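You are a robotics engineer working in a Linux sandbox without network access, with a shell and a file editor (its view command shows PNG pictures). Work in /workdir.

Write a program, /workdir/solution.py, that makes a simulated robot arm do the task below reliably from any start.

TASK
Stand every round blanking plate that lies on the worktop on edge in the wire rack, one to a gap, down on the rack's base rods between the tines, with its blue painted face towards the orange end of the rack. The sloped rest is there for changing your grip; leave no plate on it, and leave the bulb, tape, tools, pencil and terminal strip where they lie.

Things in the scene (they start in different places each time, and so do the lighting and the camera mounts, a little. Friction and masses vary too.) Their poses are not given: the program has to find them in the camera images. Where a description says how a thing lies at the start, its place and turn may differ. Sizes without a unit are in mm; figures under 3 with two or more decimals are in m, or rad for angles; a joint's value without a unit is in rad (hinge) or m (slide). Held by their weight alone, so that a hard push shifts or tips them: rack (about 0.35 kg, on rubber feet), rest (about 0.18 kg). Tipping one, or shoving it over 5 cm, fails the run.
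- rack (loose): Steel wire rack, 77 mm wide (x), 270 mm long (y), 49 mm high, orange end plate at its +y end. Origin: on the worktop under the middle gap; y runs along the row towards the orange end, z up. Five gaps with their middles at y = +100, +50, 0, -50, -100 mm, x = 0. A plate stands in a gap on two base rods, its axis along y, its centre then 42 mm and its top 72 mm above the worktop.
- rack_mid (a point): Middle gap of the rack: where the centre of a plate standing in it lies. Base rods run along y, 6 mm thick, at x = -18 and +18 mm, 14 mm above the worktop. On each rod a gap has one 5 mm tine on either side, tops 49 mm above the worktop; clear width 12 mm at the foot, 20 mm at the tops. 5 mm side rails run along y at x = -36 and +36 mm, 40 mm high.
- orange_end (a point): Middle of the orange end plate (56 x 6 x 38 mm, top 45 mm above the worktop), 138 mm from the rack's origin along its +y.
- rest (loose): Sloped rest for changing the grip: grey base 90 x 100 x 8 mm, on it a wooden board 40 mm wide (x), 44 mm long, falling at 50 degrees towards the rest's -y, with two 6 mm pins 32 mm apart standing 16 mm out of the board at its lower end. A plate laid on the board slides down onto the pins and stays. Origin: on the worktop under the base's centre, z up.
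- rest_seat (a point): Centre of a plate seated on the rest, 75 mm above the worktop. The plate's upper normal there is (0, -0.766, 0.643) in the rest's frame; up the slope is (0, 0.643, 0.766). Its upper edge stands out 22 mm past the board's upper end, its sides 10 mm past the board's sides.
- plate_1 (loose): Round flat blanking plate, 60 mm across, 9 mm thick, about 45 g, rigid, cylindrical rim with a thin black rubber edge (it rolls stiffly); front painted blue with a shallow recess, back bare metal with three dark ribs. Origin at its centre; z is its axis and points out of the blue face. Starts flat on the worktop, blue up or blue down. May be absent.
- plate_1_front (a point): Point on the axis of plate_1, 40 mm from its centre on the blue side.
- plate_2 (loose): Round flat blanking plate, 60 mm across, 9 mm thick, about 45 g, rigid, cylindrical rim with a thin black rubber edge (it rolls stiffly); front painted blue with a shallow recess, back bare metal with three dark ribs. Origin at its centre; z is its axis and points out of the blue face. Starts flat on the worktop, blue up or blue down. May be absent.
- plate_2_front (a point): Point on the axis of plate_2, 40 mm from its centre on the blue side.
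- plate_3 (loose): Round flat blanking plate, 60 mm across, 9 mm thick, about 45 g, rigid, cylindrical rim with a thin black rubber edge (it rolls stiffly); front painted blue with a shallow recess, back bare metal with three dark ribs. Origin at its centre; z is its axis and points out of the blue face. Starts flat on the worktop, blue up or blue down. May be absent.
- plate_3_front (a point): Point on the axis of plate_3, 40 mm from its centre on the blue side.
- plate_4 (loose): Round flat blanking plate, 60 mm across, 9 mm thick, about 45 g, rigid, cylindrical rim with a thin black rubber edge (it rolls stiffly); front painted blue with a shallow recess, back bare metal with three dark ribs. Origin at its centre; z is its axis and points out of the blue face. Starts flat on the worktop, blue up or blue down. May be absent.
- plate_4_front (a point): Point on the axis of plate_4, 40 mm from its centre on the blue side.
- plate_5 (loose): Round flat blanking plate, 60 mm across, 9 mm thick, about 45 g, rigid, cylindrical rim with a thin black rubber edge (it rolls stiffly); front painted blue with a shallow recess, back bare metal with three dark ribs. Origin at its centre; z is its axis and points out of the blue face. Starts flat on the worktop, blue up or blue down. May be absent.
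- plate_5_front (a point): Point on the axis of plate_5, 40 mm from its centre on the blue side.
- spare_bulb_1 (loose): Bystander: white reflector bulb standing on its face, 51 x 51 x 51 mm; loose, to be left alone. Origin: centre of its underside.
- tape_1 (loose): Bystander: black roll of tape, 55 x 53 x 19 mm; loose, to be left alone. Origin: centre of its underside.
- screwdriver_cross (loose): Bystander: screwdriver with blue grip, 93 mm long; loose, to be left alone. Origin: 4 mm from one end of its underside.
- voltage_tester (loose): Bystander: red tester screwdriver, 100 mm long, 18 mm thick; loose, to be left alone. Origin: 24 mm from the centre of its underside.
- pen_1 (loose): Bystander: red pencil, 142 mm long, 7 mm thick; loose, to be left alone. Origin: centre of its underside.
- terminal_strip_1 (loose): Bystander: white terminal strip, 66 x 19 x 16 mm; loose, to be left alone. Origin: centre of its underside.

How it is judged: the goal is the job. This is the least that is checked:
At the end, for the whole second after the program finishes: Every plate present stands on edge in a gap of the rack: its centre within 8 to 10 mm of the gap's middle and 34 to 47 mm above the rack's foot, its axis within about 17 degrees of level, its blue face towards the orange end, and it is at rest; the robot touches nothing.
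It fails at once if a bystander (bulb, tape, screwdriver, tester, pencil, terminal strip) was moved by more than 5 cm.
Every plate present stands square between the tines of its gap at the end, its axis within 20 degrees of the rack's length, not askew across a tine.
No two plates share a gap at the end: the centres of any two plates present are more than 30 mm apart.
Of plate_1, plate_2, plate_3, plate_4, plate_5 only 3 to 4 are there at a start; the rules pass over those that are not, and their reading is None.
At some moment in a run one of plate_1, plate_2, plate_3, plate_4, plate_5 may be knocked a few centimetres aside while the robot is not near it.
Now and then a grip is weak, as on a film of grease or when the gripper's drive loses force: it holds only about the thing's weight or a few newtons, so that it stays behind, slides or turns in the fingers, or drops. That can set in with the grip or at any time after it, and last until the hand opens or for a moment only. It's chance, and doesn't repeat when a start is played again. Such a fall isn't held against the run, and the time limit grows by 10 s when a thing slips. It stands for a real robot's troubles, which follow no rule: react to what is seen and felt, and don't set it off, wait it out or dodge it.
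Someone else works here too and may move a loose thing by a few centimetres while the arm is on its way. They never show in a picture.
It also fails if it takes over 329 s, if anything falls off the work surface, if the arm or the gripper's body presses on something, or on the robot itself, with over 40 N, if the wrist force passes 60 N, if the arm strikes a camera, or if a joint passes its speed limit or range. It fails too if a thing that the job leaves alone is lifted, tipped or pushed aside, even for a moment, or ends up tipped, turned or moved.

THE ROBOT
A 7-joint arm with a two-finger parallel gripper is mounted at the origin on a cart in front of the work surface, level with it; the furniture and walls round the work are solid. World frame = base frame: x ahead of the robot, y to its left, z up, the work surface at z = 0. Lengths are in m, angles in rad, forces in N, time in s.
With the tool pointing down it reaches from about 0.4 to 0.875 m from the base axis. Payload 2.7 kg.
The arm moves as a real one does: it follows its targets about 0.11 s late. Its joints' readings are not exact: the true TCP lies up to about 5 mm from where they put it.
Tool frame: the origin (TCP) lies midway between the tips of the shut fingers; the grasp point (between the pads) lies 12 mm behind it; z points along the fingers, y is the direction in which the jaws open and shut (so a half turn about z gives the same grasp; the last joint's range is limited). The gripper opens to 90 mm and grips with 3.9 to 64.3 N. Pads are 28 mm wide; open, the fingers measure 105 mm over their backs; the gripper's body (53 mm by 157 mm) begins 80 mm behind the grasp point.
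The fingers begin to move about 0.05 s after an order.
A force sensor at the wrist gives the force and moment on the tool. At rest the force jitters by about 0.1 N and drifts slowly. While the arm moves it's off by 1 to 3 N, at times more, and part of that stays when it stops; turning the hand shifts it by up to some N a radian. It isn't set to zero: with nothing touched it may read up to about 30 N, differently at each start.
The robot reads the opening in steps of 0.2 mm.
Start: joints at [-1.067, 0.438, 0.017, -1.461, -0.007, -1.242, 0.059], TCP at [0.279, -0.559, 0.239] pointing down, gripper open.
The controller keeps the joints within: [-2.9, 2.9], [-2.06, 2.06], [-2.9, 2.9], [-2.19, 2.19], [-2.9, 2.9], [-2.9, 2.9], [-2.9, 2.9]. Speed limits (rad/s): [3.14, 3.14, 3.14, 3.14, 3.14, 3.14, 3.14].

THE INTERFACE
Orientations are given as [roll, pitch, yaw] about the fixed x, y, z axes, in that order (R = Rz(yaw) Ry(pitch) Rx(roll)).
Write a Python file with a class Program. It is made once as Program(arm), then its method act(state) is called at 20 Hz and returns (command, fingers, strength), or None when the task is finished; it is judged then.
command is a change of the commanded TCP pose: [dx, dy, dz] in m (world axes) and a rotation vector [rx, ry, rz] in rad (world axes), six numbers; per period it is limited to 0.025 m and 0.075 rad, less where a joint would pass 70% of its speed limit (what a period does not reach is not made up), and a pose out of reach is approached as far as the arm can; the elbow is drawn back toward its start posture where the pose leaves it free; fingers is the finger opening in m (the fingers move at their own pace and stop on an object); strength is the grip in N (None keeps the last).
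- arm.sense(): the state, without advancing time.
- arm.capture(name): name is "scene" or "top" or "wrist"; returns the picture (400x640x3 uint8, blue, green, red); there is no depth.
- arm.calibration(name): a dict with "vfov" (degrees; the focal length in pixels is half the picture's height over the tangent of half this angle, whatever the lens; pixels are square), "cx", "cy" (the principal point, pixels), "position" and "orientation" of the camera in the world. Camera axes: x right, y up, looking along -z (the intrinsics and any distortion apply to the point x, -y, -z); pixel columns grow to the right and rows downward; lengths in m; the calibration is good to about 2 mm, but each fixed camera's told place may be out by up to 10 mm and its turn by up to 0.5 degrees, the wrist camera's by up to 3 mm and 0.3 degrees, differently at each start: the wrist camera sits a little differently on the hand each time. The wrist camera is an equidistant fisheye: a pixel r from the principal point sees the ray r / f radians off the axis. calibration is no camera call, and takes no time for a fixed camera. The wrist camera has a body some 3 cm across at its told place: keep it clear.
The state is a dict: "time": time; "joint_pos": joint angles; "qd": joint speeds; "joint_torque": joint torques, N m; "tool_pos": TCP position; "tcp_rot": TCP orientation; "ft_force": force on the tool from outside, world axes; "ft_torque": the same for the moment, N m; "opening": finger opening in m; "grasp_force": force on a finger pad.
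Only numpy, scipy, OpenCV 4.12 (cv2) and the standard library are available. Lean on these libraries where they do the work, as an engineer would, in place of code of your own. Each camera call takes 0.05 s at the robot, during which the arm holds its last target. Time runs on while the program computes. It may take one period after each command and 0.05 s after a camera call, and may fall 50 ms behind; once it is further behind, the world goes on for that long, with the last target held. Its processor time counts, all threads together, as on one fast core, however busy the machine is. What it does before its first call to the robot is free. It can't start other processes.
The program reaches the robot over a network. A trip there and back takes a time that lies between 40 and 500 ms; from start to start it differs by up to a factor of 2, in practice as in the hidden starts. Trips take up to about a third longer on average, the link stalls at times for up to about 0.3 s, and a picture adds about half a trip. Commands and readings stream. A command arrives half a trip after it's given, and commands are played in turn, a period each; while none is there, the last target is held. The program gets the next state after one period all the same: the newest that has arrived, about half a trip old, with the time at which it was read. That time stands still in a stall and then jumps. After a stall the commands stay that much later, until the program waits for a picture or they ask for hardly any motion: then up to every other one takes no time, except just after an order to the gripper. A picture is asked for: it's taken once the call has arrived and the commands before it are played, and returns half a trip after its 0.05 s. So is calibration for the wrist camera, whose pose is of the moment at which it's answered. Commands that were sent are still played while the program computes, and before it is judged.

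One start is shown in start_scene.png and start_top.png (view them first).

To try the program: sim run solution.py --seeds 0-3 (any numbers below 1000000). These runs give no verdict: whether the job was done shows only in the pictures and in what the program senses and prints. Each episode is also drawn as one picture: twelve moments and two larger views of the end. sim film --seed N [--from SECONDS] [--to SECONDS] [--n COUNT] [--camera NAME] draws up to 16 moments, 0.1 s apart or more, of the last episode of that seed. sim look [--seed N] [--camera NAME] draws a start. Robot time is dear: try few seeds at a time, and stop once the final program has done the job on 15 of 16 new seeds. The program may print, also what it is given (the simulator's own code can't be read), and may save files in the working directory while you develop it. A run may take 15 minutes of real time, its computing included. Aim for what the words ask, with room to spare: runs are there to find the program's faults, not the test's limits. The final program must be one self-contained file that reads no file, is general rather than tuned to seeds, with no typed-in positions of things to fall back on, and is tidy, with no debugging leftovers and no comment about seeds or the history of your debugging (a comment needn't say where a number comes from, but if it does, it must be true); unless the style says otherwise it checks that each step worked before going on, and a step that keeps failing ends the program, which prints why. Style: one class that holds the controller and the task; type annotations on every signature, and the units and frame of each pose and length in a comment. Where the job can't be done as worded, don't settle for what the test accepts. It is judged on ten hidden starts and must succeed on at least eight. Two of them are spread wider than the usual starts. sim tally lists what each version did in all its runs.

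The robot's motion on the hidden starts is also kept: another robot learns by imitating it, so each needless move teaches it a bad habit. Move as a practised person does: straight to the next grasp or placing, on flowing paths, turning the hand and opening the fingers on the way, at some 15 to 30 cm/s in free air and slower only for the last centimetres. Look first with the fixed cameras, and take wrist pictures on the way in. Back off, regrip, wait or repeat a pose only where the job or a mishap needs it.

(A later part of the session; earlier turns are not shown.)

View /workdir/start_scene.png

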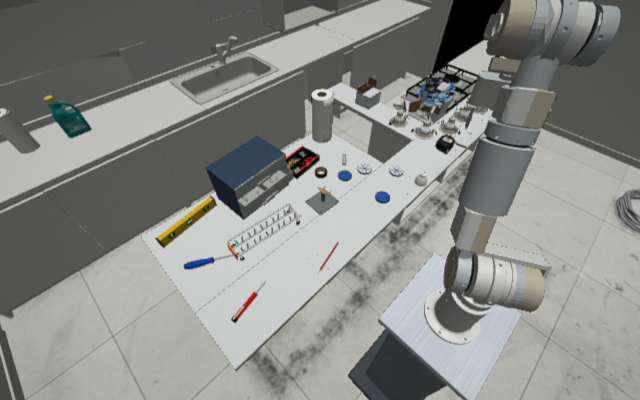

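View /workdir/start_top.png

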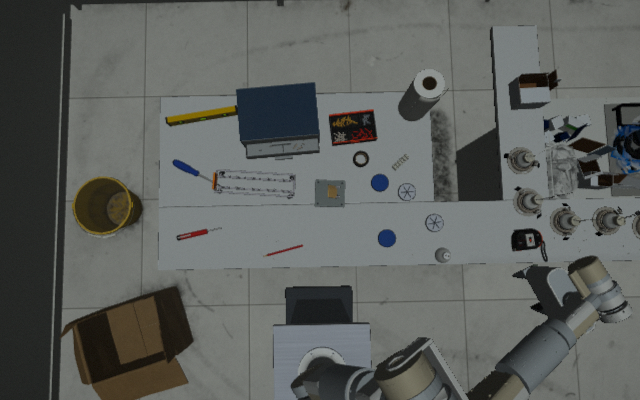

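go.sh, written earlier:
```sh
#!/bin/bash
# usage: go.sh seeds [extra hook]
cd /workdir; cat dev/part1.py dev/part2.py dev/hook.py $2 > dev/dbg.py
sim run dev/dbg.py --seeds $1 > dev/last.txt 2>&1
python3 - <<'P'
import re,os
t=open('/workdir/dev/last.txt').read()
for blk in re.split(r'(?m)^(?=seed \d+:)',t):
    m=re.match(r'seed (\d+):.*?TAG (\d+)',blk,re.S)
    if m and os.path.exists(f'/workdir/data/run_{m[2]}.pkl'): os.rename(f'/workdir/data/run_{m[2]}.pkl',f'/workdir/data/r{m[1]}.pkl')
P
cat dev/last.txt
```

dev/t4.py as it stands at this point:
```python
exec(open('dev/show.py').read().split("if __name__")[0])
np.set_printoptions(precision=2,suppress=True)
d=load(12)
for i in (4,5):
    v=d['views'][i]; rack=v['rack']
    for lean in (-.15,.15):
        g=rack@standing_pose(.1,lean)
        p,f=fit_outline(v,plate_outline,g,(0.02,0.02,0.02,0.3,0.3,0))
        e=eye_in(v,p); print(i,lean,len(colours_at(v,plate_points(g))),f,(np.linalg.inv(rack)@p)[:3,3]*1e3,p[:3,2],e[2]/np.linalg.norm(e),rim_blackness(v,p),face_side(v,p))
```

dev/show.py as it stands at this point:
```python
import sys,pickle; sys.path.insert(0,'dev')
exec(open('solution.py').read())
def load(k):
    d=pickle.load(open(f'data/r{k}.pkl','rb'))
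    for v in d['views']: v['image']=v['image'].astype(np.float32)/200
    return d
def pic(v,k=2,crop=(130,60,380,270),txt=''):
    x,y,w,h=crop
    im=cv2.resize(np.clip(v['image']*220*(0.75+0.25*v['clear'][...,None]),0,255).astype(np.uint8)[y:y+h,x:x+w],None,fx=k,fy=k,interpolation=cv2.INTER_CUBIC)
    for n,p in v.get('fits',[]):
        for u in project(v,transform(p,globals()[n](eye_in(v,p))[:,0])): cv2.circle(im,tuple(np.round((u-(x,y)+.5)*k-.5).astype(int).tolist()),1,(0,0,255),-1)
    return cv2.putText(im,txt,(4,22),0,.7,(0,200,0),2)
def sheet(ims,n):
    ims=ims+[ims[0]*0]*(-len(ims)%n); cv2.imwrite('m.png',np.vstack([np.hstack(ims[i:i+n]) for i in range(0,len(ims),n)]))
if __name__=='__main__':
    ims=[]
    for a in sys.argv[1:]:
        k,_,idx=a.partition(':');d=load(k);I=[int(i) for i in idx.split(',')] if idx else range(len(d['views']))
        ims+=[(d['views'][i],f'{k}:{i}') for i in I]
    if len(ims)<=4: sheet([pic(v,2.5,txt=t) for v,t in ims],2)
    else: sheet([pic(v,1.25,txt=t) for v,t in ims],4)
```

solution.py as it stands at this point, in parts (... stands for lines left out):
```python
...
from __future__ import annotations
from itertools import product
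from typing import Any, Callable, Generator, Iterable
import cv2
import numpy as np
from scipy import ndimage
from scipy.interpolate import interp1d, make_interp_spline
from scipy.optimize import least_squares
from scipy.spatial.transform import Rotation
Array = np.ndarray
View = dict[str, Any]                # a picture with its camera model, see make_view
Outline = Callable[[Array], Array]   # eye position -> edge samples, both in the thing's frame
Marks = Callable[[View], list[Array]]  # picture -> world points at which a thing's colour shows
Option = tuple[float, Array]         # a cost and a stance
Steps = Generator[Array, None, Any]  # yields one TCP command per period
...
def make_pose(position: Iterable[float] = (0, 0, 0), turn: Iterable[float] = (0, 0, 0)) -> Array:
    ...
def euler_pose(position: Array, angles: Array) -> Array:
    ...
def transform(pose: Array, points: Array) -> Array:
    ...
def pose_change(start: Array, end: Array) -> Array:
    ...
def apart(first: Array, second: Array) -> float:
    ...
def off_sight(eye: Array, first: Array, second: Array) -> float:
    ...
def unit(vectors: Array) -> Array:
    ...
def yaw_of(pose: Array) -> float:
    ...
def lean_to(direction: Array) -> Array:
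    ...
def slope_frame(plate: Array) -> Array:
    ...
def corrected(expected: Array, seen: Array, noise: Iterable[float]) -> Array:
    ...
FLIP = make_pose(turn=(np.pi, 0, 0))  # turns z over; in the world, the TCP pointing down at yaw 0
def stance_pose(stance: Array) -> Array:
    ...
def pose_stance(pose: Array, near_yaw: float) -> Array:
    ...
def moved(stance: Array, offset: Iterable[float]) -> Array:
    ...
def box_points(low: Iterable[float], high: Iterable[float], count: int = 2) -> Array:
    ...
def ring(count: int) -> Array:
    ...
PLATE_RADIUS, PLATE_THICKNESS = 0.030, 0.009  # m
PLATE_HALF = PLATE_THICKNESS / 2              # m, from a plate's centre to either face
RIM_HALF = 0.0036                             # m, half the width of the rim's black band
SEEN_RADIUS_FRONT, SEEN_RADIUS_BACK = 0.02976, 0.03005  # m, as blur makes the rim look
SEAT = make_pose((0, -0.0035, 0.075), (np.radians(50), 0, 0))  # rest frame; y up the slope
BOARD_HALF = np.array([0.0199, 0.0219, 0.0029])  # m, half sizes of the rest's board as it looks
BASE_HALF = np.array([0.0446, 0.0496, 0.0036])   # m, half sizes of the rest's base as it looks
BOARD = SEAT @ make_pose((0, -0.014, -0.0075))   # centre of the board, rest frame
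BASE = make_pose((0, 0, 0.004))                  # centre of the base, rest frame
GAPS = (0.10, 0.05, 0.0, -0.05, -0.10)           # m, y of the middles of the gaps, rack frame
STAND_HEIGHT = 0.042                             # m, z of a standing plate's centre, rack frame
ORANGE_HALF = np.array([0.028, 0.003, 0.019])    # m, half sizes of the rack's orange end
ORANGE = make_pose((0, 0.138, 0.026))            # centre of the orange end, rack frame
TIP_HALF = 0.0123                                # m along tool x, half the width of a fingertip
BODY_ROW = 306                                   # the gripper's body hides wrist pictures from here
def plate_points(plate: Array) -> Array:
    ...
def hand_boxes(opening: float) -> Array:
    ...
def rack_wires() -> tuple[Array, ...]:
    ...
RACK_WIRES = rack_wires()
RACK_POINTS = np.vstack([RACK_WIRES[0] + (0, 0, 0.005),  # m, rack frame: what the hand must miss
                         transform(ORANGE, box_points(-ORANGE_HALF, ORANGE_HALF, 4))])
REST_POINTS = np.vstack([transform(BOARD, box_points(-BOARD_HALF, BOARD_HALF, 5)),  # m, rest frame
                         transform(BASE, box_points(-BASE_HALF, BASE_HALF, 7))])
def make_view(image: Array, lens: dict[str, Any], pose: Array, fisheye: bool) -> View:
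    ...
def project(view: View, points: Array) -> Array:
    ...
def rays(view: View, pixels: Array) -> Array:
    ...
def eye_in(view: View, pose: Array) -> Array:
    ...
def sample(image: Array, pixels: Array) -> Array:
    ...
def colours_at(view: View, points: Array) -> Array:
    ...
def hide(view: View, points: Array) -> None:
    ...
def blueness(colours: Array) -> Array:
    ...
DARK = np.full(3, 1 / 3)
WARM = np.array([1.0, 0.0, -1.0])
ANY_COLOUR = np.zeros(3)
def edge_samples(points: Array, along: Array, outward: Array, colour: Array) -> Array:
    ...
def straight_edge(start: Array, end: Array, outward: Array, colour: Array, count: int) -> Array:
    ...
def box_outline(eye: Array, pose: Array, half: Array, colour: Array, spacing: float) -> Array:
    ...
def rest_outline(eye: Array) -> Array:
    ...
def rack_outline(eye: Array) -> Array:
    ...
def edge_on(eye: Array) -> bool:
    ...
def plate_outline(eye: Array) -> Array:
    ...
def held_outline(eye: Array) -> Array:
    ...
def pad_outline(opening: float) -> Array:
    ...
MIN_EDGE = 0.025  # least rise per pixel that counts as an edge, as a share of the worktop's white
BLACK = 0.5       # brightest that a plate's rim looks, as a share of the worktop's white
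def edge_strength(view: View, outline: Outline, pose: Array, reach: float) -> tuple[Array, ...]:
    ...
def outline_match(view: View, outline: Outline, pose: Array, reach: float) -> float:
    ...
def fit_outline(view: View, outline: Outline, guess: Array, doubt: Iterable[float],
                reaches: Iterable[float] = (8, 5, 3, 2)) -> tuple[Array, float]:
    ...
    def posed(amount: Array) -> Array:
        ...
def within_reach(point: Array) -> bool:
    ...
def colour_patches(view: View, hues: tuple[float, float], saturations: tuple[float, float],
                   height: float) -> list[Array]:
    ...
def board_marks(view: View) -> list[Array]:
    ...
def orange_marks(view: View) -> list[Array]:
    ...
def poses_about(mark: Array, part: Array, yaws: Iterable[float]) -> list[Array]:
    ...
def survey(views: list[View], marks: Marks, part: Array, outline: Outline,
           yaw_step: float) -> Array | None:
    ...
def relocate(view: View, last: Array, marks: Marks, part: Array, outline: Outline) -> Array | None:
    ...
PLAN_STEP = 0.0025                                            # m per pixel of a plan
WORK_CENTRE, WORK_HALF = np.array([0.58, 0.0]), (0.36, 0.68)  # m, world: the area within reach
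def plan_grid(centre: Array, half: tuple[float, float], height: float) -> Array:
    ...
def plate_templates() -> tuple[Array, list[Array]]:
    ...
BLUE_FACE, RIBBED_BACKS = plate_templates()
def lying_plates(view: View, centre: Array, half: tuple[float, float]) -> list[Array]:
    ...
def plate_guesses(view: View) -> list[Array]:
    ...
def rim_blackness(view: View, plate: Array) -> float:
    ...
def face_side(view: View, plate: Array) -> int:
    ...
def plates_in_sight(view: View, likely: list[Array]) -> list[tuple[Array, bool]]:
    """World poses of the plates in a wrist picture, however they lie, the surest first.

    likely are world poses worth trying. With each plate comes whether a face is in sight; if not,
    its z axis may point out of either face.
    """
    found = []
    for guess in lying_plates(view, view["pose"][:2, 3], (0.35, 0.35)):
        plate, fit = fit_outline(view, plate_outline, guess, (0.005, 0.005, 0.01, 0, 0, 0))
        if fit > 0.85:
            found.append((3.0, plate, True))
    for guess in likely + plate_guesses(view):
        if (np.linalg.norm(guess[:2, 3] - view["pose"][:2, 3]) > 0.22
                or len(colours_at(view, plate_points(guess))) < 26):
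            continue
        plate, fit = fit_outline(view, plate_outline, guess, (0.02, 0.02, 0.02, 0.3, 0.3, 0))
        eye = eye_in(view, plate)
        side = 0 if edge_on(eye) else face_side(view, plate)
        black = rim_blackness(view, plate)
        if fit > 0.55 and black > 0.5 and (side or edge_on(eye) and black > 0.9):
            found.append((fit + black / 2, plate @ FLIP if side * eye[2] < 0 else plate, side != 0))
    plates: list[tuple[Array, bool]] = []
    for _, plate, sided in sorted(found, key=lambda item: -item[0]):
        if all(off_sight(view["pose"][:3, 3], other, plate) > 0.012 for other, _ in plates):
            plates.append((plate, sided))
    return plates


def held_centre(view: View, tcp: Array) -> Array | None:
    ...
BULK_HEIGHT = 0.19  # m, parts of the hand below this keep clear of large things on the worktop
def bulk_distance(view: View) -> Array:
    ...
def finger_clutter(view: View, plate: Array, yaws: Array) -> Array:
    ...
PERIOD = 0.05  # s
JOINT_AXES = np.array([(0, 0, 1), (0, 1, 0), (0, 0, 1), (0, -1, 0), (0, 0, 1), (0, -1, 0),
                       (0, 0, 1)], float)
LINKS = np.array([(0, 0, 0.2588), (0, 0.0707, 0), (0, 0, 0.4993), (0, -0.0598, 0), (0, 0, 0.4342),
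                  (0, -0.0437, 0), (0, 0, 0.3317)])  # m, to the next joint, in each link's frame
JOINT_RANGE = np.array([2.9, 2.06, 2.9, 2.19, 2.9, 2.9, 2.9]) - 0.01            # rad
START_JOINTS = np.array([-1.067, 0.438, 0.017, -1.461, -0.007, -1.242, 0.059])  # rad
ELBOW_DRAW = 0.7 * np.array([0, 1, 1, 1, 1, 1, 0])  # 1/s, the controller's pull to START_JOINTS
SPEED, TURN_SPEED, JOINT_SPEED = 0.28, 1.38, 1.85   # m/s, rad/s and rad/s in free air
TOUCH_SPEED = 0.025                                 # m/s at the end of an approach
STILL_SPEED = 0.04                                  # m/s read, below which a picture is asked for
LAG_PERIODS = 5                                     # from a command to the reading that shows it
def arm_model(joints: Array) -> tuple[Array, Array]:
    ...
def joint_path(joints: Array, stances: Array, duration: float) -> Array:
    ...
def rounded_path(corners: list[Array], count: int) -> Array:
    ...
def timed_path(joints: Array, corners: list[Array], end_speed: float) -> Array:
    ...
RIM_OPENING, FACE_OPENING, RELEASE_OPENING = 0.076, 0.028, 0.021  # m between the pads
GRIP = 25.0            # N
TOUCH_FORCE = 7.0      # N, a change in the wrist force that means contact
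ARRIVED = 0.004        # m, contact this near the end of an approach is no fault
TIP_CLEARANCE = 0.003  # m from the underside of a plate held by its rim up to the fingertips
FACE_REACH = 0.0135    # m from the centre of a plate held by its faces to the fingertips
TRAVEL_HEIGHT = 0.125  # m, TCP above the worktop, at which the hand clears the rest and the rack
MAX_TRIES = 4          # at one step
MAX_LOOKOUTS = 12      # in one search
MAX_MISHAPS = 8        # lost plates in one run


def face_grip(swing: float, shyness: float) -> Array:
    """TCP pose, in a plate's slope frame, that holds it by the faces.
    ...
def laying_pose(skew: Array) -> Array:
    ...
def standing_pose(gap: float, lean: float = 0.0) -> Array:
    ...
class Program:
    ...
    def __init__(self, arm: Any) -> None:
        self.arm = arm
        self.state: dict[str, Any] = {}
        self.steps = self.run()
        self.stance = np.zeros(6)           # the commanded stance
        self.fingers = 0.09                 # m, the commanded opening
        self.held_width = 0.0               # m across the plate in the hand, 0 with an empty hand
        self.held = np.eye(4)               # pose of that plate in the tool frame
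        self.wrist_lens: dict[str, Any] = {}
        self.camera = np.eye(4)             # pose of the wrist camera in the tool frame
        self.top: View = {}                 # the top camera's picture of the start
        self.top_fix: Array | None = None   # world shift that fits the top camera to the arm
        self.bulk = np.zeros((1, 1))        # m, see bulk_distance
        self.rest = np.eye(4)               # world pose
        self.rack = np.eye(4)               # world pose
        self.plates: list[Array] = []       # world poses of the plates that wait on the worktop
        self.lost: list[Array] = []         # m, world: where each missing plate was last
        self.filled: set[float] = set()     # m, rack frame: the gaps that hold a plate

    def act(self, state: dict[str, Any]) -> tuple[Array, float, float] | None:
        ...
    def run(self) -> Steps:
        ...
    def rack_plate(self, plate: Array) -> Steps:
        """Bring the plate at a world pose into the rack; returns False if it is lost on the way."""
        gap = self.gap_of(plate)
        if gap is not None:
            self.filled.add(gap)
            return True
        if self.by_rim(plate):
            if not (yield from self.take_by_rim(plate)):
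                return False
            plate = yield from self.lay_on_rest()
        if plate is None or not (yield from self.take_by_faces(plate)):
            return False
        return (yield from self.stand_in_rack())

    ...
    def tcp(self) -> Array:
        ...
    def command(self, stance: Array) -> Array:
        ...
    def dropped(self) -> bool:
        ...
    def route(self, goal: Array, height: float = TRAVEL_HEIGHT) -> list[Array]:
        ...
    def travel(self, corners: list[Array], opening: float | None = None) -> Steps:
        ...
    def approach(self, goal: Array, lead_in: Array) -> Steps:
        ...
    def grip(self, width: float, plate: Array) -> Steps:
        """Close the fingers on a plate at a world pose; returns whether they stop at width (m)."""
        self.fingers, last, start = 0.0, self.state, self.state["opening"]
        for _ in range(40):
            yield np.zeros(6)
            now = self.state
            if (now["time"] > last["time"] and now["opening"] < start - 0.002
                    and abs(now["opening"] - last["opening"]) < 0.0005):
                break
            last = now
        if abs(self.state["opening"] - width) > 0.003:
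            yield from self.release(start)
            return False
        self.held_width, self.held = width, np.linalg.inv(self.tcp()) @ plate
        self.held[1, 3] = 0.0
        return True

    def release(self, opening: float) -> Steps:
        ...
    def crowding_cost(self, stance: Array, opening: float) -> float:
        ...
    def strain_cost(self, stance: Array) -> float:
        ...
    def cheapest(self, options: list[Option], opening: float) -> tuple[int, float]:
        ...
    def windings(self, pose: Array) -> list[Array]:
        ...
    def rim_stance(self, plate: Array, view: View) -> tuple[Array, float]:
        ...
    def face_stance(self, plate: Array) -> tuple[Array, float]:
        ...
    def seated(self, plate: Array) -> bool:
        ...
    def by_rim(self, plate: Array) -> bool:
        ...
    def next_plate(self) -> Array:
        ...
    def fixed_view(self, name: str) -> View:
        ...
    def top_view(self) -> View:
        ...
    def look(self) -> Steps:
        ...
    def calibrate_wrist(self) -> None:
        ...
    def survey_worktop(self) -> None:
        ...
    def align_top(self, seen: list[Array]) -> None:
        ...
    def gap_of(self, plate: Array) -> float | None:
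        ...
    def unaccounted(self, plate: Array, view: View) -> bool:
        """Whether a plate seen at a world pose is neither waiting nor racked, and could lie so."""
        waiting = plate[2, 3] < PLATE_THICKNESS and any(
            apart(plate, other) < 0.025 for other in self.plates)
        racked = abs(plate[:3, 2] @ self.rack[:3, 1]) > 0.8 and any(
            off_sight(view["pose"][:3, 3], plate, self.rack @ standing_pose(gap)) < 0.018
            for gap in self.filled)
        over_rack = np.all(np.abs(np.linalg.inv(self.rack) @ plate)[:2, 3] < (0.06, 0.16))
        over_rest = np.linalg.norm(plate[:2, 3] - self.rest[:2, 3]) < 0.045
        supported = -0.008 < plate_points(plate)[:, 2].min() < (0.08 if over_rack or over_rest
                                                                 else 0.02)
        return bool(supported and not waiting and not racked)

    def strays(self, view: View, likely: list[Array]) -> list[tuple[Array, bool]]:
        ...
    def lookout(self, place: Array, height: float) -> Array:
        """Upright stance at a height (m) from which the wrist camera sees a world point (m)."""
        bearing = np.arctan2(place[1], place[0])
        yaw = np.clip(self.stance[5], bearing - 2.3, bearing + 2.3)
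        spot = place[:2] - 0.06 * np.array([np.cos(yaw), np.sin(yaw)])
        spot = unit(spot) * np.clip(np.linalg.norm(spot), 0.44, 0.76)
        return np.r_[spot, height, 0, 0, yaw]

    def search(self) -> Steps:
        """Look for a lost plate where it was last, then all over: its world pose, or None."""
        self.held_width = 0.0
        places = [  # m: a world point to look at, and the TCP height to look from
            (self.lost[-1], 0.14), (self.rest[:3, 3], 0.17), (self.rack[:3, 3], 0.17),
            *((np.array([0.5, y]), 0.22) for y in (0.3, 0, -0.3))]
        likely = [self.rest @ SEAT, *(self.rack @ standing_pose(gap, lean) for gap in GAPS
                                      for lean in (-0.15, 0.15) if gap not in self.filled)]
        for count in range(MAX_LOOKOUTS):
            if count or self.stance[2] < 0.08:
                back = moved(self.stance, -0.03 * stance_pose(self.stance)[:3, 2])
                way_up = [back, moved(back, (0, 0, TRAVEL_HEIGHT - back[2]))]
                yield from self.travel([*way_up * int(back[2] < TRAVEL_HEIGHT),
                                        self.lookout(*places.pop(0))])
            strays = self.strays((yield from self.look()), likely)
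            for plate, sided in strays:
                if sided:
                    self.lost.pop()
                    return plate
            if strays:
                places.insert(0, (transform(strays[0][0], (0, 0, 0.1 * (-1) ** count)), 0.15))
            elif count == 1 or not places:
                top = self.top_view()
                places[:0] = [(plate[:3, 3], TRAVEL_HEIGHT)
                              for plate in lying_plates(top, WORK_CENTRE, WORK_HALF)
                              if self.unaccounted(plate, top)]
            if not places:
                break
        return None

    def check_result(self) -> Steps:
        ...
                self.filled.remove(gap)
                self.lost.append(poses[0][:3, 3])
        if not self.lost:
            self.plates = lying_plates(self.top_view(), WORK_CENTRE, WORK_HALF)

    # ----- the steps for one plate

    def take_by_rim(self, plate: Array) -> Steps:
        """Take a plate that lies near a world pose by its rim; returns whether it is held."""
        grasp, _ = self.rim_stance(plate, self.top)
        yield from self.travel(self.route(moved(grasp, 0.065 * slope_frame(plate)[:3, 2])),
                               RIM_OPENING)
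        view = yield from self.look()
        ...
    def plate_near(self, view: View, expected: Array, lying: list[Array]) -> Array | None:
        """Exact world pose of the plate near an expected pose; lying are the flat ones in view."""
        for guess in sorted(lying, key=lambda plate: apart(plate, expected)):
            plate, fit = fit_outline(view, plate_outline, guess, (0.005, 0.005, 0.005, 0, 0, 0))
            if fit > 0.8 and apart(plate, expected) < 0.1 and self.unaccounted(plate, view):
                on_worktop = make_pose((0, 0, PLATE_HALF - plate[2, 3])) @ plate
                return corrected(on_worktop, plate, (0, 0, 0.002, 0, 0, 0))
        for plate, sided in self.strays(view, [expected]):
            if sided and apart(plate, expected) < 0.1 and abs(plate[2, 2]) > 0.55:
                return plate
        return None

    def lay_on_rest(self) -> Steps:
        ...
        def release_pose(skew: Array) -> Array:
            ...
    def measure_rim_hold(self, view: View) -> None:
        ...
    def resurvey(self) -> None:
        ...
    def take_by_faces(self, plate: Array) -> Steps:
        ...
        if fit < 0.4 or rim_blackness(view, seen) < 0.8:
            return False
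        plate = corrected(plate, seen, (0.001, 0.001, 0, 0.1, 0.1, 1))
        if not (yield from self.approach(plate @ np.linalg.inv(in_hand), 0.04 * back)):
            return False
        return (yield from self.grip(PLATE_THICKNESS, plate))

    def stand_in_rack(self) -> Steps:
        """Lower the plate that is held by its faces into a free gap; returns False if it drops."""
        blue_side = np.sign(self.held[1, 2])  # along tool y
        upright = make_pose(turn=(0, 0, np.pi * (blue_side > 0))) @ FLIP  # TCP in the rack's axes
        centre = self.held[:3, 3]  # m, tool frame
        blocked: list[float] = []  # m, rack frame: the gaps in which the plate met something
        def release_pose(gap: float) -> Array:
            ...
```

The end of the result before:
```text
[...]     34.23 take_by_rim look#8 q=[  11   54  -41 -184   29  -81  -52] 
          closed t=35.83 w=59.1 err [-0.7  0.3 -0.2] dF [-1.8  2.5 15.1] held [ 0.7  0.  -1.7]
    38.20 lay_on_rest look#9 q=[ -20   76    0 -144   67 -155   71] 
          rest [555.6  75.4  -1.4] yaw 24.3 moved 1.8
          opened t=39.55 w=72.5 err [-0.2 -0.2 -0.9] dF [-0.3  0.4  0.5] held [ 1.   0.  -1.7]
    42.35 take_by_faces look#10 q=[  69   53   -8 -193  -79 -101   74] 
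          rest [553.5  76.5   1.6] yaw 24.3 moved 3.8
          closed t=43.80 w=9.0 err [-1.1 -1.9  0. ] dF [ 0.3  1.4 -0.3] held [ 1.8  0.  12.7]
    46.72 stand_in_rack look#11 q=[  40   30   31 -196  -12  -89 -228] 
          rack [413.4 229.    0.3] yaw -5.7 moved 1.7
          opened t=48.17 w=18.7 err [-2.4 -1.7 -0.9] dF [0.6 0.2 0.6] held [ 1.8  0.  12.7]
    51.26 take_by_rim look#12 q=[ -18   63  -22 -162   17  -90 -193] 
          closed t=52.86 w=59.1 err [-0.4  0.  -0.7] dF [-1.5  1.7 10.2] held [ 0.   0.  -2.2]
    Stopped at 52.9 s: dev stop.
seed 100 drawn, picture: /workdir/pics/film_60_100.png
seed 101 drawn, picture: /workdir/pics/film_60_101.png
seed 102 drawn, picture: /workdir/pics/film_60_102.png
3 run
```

```bash
cd /workdir && cat > dev/t5.py <<'E'
exec(open('dev/show.py').read().split("if __name__")[0])
import glob,re
np.set_printoptions(precision=0,suppress=True)
for k in (0,2,3,4,6,8,9,12,15,31,100,101,102):
    try: d=load(k)
    except Exception as e: continue
    out=set()
    for v in d['views']:
        if v.get('phase')!='take_by_rim' or 'plates' not in v: continue
        ly=lying_plates(v,WORK_CENTRE,WORK_HALF)
        for p in v['plates']:
            if len(colours_at(v,plate_points(p)))>44 and ly:
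                m=min(apart(p,q) for q in ly)
                if m>.008: out.add(int(m*1e3))
    print(k,sorted(out))
E
python3 dev/t5.py
```

View /workdir/pics/part_3_101.png

```text
0 []
2 []
3 []
4 []
6 []
8 []
9 []
12 [9, 11, 12]
15 []
31 []
100 [10, 34, 41]
101 []
102 [16, 23]
```

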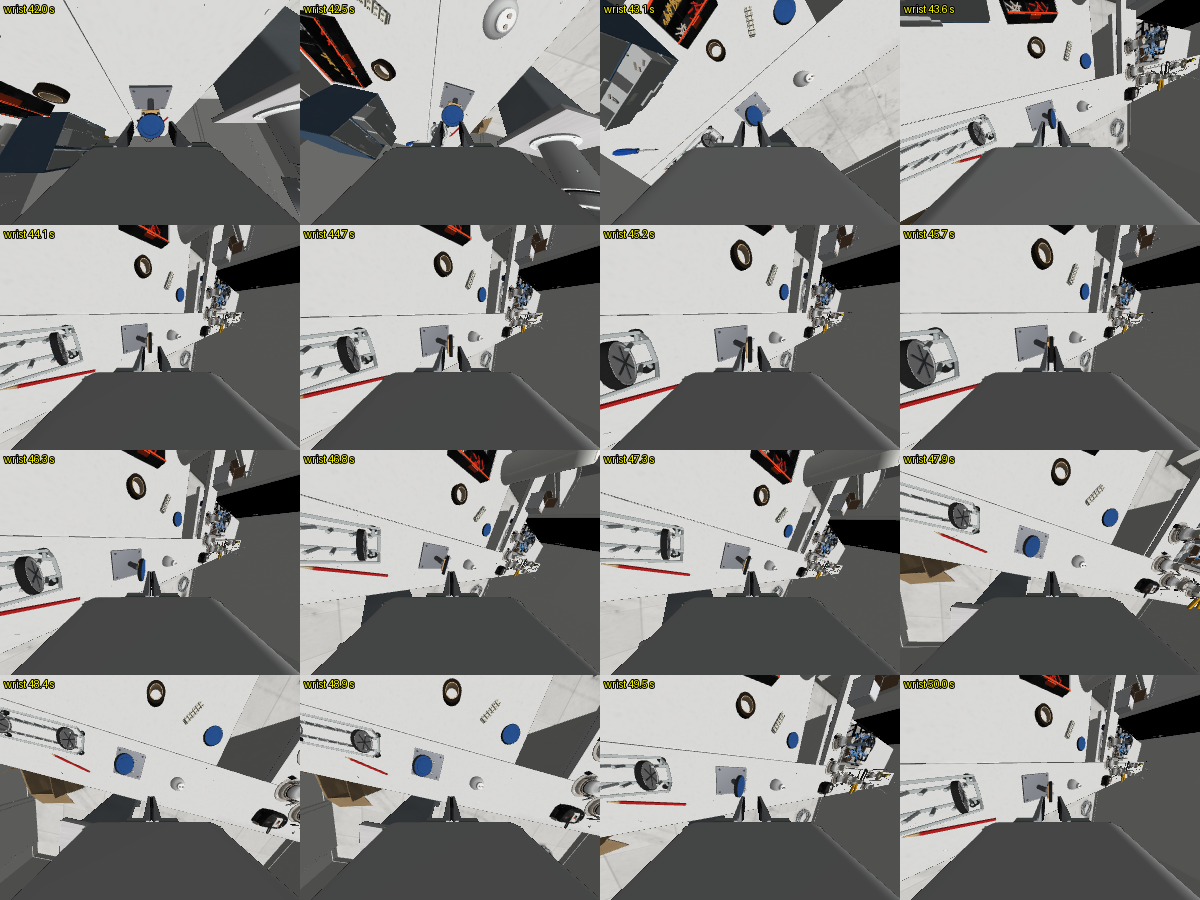

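```bash
cd /workdir && python3 - <<'E'
s=open('solution.py').read()
def rep(a,b):
    global s
    assert s.count(a)==1,a
    s=s.replace(a,b)
rep("""            apart(plate, other) < 0.025 for other in self.plates)
""","""            apart(plate, other) < KNOCK_RANGE for other in self.plates)
""")
rep("""MAX_TRIES = 4 ""","""KNOCK_RANGE = 0.055    # m, two flat plates can't lie this close: it is one plate that has moved
MAX_TRIES = 4 """)
rep("""            if fit > 0.8 and apart(plate, expected) < 0.1 and self.unaccounted(plate, view):
""","""            if fit > 0.8 and apart(plate, expected) < min(
                    [0.1, *(apart(plate, other) for other in self.plates)]):
""")
rep("""            for plate, sided in strays:
                if sided:
                    self.lost.pop()
                    return plate
            if strays:
                places.insert(0, (transform(strays[0][0], (0, 0, 0.1 * (-1) ** count)), 0.15))
""","""            if strays:  # one on the rest goes first, since it blocks the others
                plate, sided = max(strays, key=lambda item: (self.seated(item[0]), item[1]))
                stayed = not count and self.seated(plate) and self.seated(self.gripped)
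                if sided or stayed:
                    self.lost.pop()
                    return plate if sided else self.gripped
                places.insert(0, (transform(plate, (0, 0, 0.1 * (-1) ** count)), 0.15))
""")
rep("""        self.wrist_lens: dict""","""        self.gripped = np.eye(4)            # world pose of the last plate gripped, at that moment
        self.wrist_lens: dict""")
rep("""        self.held[1, 3] = 0.0
""","""        self.held[1, 3] = 0.0
        self.gripped = plate
""")
open('solution.py','w').write(s)
E
grep -n "def search" -A36 solution.py
```

```text
1147:    def search(self) -> Steps:
1148-        """Look for a lost plate where it was last, then all over: its world pose, or None."""
1149-        self.held_width = 0.0
1150-        places = [  # m: a world point to look at, and the TCP height to look from
1151-            (self.lost[-1], 0.14), (self.rest[:3, 3], 0.17), (self.rack[:3, 3], 0.17),
1152-            *((np.array([0.5, y]), 0.22) for y in (0.3, 0, -0.3))]
1153-        likely = [self.rest @ SEAT, *(self.rack @ standing_pose(gap, lean) for gap in GAPS
1154-                                      for lean in (-0.15, 0.15) if gap not in self.filled)]
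1155-        for count in range(MAX_LOOKOUTS):
1156-            if count or self.stance[2] < 0.08:
1157-                back = moved(self.stance, -0.03 * stance_pose(self.stance)[:3, 2])
1158-                way_up = [back, moved(back, (0, 0, TRAVEL_HEIGHT - back[2]))]
1159-                yield from self.travel([*way_up * int(back[2] < TRAVEL_HEIGHT),
1160-                                        self.lookout(*places.pop(0))])
1161-            strays = self.strays((yield from self.look()), likely)
1162-            if strays:  # one on the rest goes first, since it blocks the others
1163-                plate, sided = max(strays, key=lambda item: (self.seated(item[0]), item[1]))
1164-                stayed = not count and self.seated(plate) and self.seated(self.gripped)
1165-                if sided or stayed:
1166-                    self.lost.pop()
1167-                    return plate if sided else self.gripped
1168-                places.insert(0, (transform(plate, (0, 0, 0.1 * (-1) ** count)), 0.15))
1169-            elif count == 1 or not places:
1170-                top = self.top_view()
1171-                places[:0] = [(plate[:3, 3], TRAVEL_HEIGHT)
1172-                              for plate in lying_plates(top, WORK_CENTRE, WORK_HALF)
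1173-                              if self.unaccounted(plate, top)]
1174-            if not places:
1175-                break
1176-        return None
1177-
1178-    def check_result(self) -> Steps:
1179-        """Lift the hand clear; see that each filled gap holds a plate and that none lies about."""
1180-        yield from self.travel([moved(self.stance, (0, 0, max(0, TRAVEL_HEIGHT - self.stance[2])))])
1181-        view = yield from self.look()
1182-        view["clear"][:BODY_ROW] = 1
1183-        for gap in sorted(self.filled):
```

```bash
cd /workdir && sed -i 's/^KNOCK_RANGE = 0.055    #/KNOCK_RANGE = 0.05     #/' solution.py && cat > dev/slip.py <<'E'
_B6=Program
class Program(_B6):
    def tamper(s,r):
        if not hasattr(s,'done'): s.done=set(); s.until=-1
        k=len(s.filled)
        if s.phase=='stand_in_rack' and k not in s.done and s.tick>=2*k+1:
            s.done.add(k); s.until=len(s.L)+8; print('## SLIP',s.state['time'])
        return (r[0],.014,r[2]) if len(s.L)<s.until and s.held_width else r
E
dev/go.sh 100 dev/slip.py
```

```text
seed 100: ran (97.94 s, 2.24 s of it while the program computed)
  peaks (forces smoothed over 0.04 s; joint_speed as a share of its limit): {'wrist_N': 15.81, 'joint_speed': 0.58}; upsets: ['plate_5 knocked at 8.7 s']
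  printed:
    TAG 3768
          rest [541.3 -41.9   0.8] yaw 30.3 moved 10.2
    ## SLIP 13.125
          WEAK gf 0.1 w 10.9 t 13.28 stand_in_rack
    14.0 s: a plate is not where it should be.
    14.47 search look#3 q=[  46   40   -2 -200  -74  -93    4] 
    15.78 search look#4 q=[  -4   30    5 -191   -2  -92  -89] 
          stray [541.  -40.9  73.4] [ 39. -65.  65.] True
          rack [519.3 263.4   0.1] yaw -13.2 moved 9.3
    ## SLIP 36.2333
          WEAK gf 0.1 w 10.9 t 36.39 stand_in_rack
    37.1 s: a plate is not where it should be.
    37.53 search look#10 q=[  48   36   -9 -194  -38  -87   54] 
          stray [542.1 -42.   76.1] [ 38. -66.  65.] False
    ## SLIP 55.4083
          WEAK gf 0.1 w 9.4 t 55.65 stand_in_rack
    56.4 s: a plate is not where it should be.
    56.97 search look#16 q=[  45   39    3 -194  -60  -95  -42] 
    58.18 search look#17 q=[   0   33    6 -187   -3  -94 -122] 
          stray [548.4 -64.8  17.1] [ 46. -51.  72.] True
    61.0 s: a plate is not where it should be.
    62.66 search look#19 q=[   8   42  -14 -176    7  -97   89] 
          stray [540.8 -43.8  76.3] [ 39. -67.  64.] True
    ## SLIP 83.55
          WEAK gf 0.0 w 10.9 t 83.70 stand_in_rack
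    84.4 s: a plate is not where it should be.
    84.78 search look#25 q=[  44   38    2 -196  -60  -92  -46] 
    86.08 search look#26 q=[   0   33    6 -187   -2  -94 -124] 
    87.51 search look#27 q=[ -12   33    0 -179    0 -102 -144] 
          stray [541.4 -42.3  76. ] [ 39. -66.  65.] True
    96.40 check_result look#30 q=[  45   45   10 -173   -5  -96 -234] 
    4 plates stand in the rack.
seed 100 drawn, picture: /workdir/pics/film_61_100.png
1 run
```

```bash
cd /workdir && python3 dev/show.py 100:3,10,16,17,18,19,25,26,27
```

View /workdir/m.png

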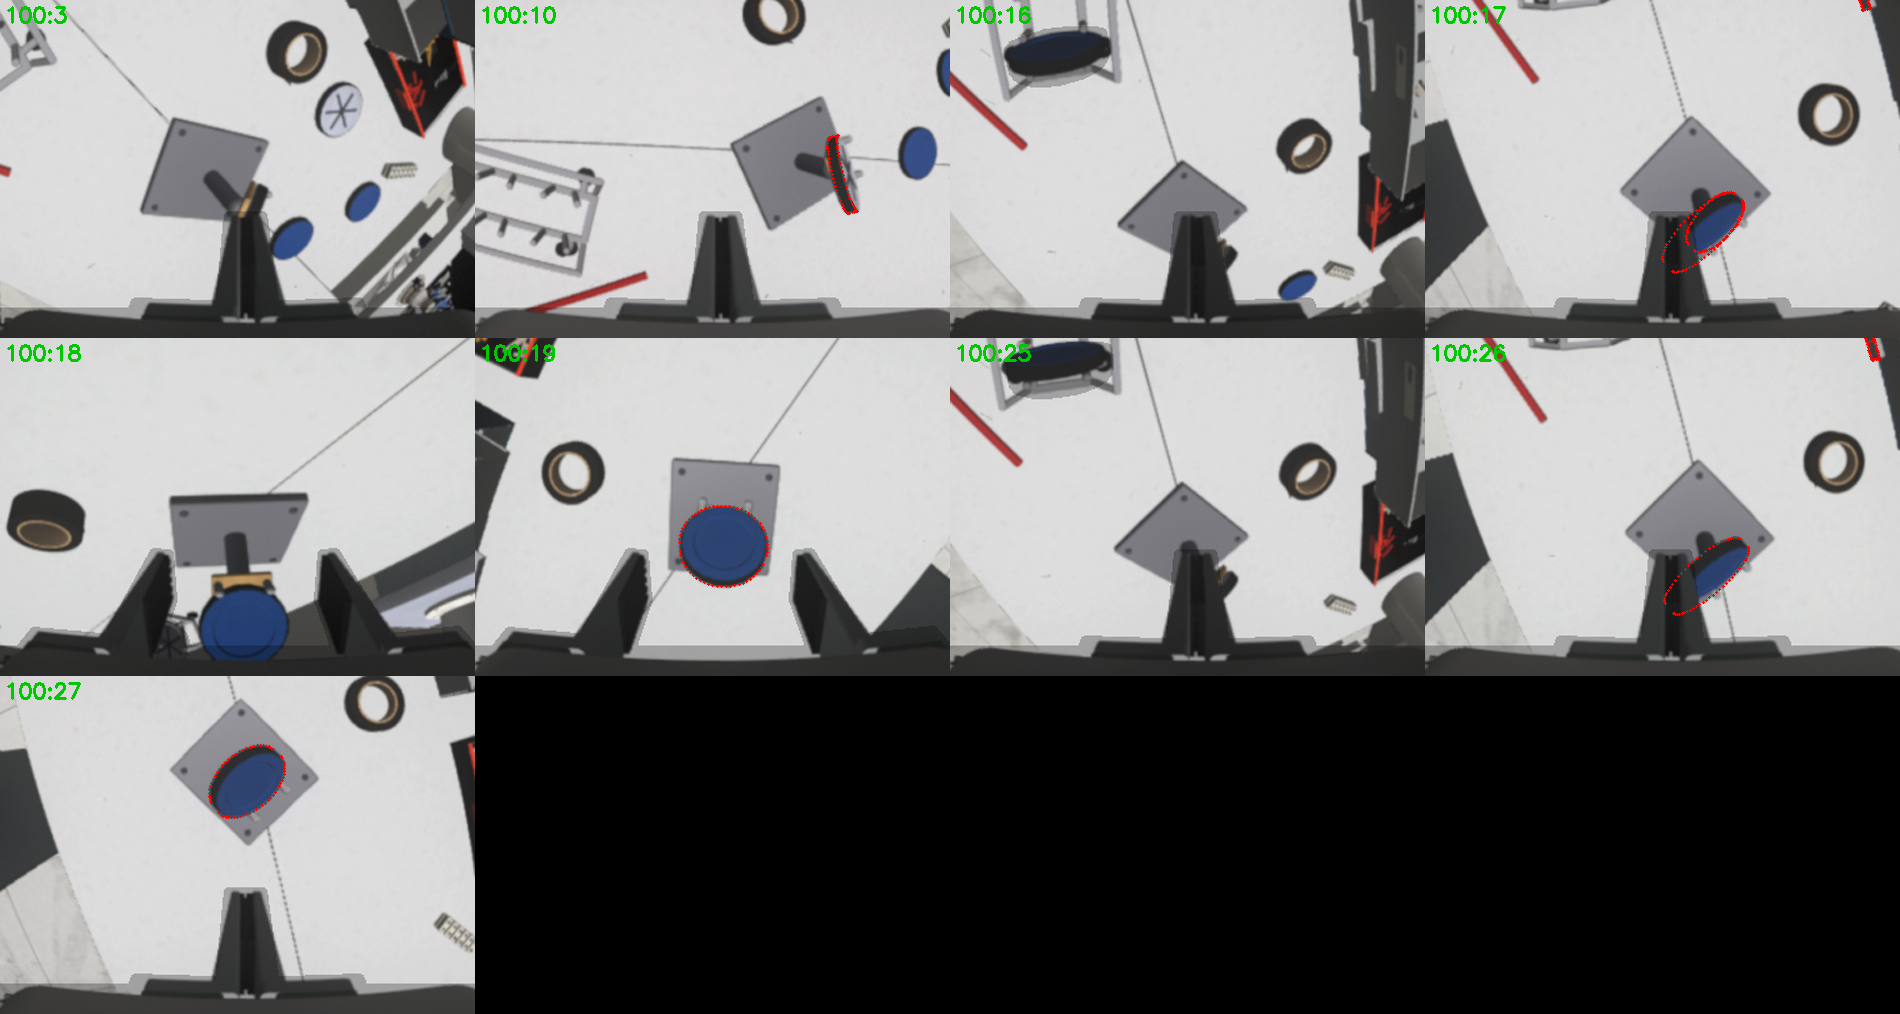

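```bash
cd /workdir && python3 - <<'E'
s=open('solution.py').read()
def rep(a,b):
    global s
    assert s.count(a)==1,a
    s=s.replace(a,b)
rep('''        """Look for a lost plate where it was last, then all over: its world pose, or None."""
        self.held_width = 0.0
''','''        """Look for a lost plate where it was last, then all over: its world pose, or None."""
        stayed_behind = self.dropped() and apart(self.tcp(), self.gripped) < 0.12
        self.held_width = 0.0
        if stayed_behind:
            self.lost.pop()
            return self.gripped
''')
rep("""            if count or self.stance[2] < 0.08:
                back = moved(self.stance, -0.03 * stance_pose(self.stance)[:3, 2])
                way_up = [back, moved(back, (0, 0, TRAVEL_HEIGHT - back[2]))]
                yield from self.travel([*way_up * int(back[2] < TRAVEL_HEIGHT),
                                        self.lookout(*places.pop(0))])
""","""            back = moved(self.stance, -0.03 * stance_pose(self.stance)[:3, 2])
            way_up = [back, moved(back, (0, 0, max(0, TRAVEL_HEIGHT - back[2])))]
            corners = way_up if self.stance[2] < TRAVEL_HEIGHT - 0.01 else []
            yield from self.travel([*corners, self.lookout(*places.pop(0))], RIM_OPENING)
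""")
rep("""                stayed = not count and self.seated(plate) and self.seated(self.gripped)
                if sided or stayed:
                    self.lost.pop()
                    return plate if sided else self.gripped
""","""                if sided:
                    self.lost.pop()
                    return plate
""")
rep("elif count == 1 or not places:","elif not count or not places:")
rep("""        if (np.linalg.norm(guess[:2, 3] - view["pose"][:2, 3]) > 0.22
                or len(colours_at(view, plate_points(guess))) < 26):
            continue
        plate, fit = fit_outline(view, plate_outline, guess, (0.02, 0.02, 0.02, 0.3, 0.3, 0))
""","""        if np.linalg.norm(guess[:2, 3] - view["pose"][:2, 3]) > 0.22:
            continue
        plate, fit = fit_outline(view, plate_outline, guess, (0.02, 0.02, 0.02, 0.3, 0.3, 0))
        if len(colours_at(view, plate_points(plate))) < 0.7 * len(plate_points(plate)):
            continue
""")
open('solution.py','w').write(s)
E
python3 - <<'E'
exec(open('/workdir/dev/show.py').read().split("if __name__")[0].replace("'dev'","'/workdir/dev'"))
import time
d=load(100)
L=d['log']
for t0,t1 in ((13.1,14.05),(36.2,37.1),(55.2,56.4),(83.2,84.4)):
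    a=[l for l in L if t0<=l[0]['time']<=t1]
    print([int(1e3*np.linalg.norm(l[0]['tool_pos']-a[0][0]['tool_pos'])) for l in a],[int(l[0]['opening']*1e3) for l in a])
np.set_printoptions(precision=0,suppress=True)
for k,I in ((100,(4,10,17,19,26,27)),(12,(5,6,15,28)),(15,(1,8,18,23))):
  d=load(k)
  for i in I:
    if i>=len(d['views']): continue
    v=d['views'][i]; t=time.time()
    r=plates_in_sight(v,[v['rest']@SEAT]+[v['rack']@standing_pose(g,l) for g in GAPS for l in(-.15,.15) if g not in v['filled']])
    print(k,i,round(time.time()-t,2),[(p[:3,3]*1e3,s) for p,s in r])
E
```

```text
[0, 0, 0, 0, 0, 0, 0, 1, 4, 10, 18, 25, 37, 46, 53, 59, 67, 73, 78] [8, 8, 8, 10, 12, 13, 13, 14, 14, 14, 14, 12, 7, 2, 0, 0, 0, 0, 0]
[0, 0, 0, 0, 1, 1, 4, 9, 15, 26, 36, 44, 52, 62, 71, 80, 88, 99] [8, 8, 8, 10, 12, 13, 13, 14, 14, 14, 14, 12, 8, 2, 0, 0, 0, 0]
[0, 0, 0, 0, 0, 0, 0, 0, 1, 1, 3, 8, 15, 24, 33, 43, 49, 58, 63, 70, 74, 81, 87, 93] [8, 8, 8, 8, 8, 8, 8, 8, 8, 9, 12, 13, 13, 13, 14, 14, 14, 13, 9, 4, 1, 0, 0, 0]
[0, 0, 1, 1, 1, 2, 2, 2, 3, 5, 11, 19, 26, 38, 46, 54, 60, 65, 70, 75, 79, 83, 90, 95, 101] [8, 8, 8, 8, 8, 8, 8, 8, 8, 8, 10, 12, 13, 13, 14, 14, 14, 14, 12, 7, 2, 1, 0, 0, 0]
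100 4 0.26 [(array([ 558., -200.,    2.]), True), (array([ 662., -255.,    0.]), True), (array([684., -93.,   3.]), True), (array([541., -41.,  73.]), True), (array([ 716., -127., -116.]), True)]
100 10 0.22 [(array([761., 109., -80.]), False), (array([749.,  80., -47.]), False), (array([542., -42.,  76.]), False)]
100 17 0.15 [(array([729., 113.,   6.]), False), (array([548., -64.,  18.]), True)]
100 19 0.11 [(array([541., -44.,  76.]), True)]
100 26 0.15 [(array([728., 110.,  10.]), False), (array([728., 125.,   8.]), False), (array([544., -50.,  53.]), True)]
100 27 0.15 [(array([541., -42.,  76.]), True)]
12 5 0.23 [(array([ 203.,  271., -419.]), False)]
12 6 0.25 [(array([ 405., -222.,    4.]), True), (array([ 588., -164.,    4.]), True), (array([ 549., -223.,    6.]), True)]
12 15 0.23 []
12 28 0.31 [(array([499., 350.,  41.]), True), (array([673., 455.,  29.]), False)]
15 1 0.13 [(array([ 547., -196.,    6.]), True), (array([632.,   7.,   7.]), True)]
15 8 0.19 [(array([474., -49.,   2.]), True), (array([381., 161.,   6.]), True)]
15 18 0.24 [(array([520., 236.,  39.]), True)]
15 23 0.15 [(array([436., 242.,  13.]), True)]
```

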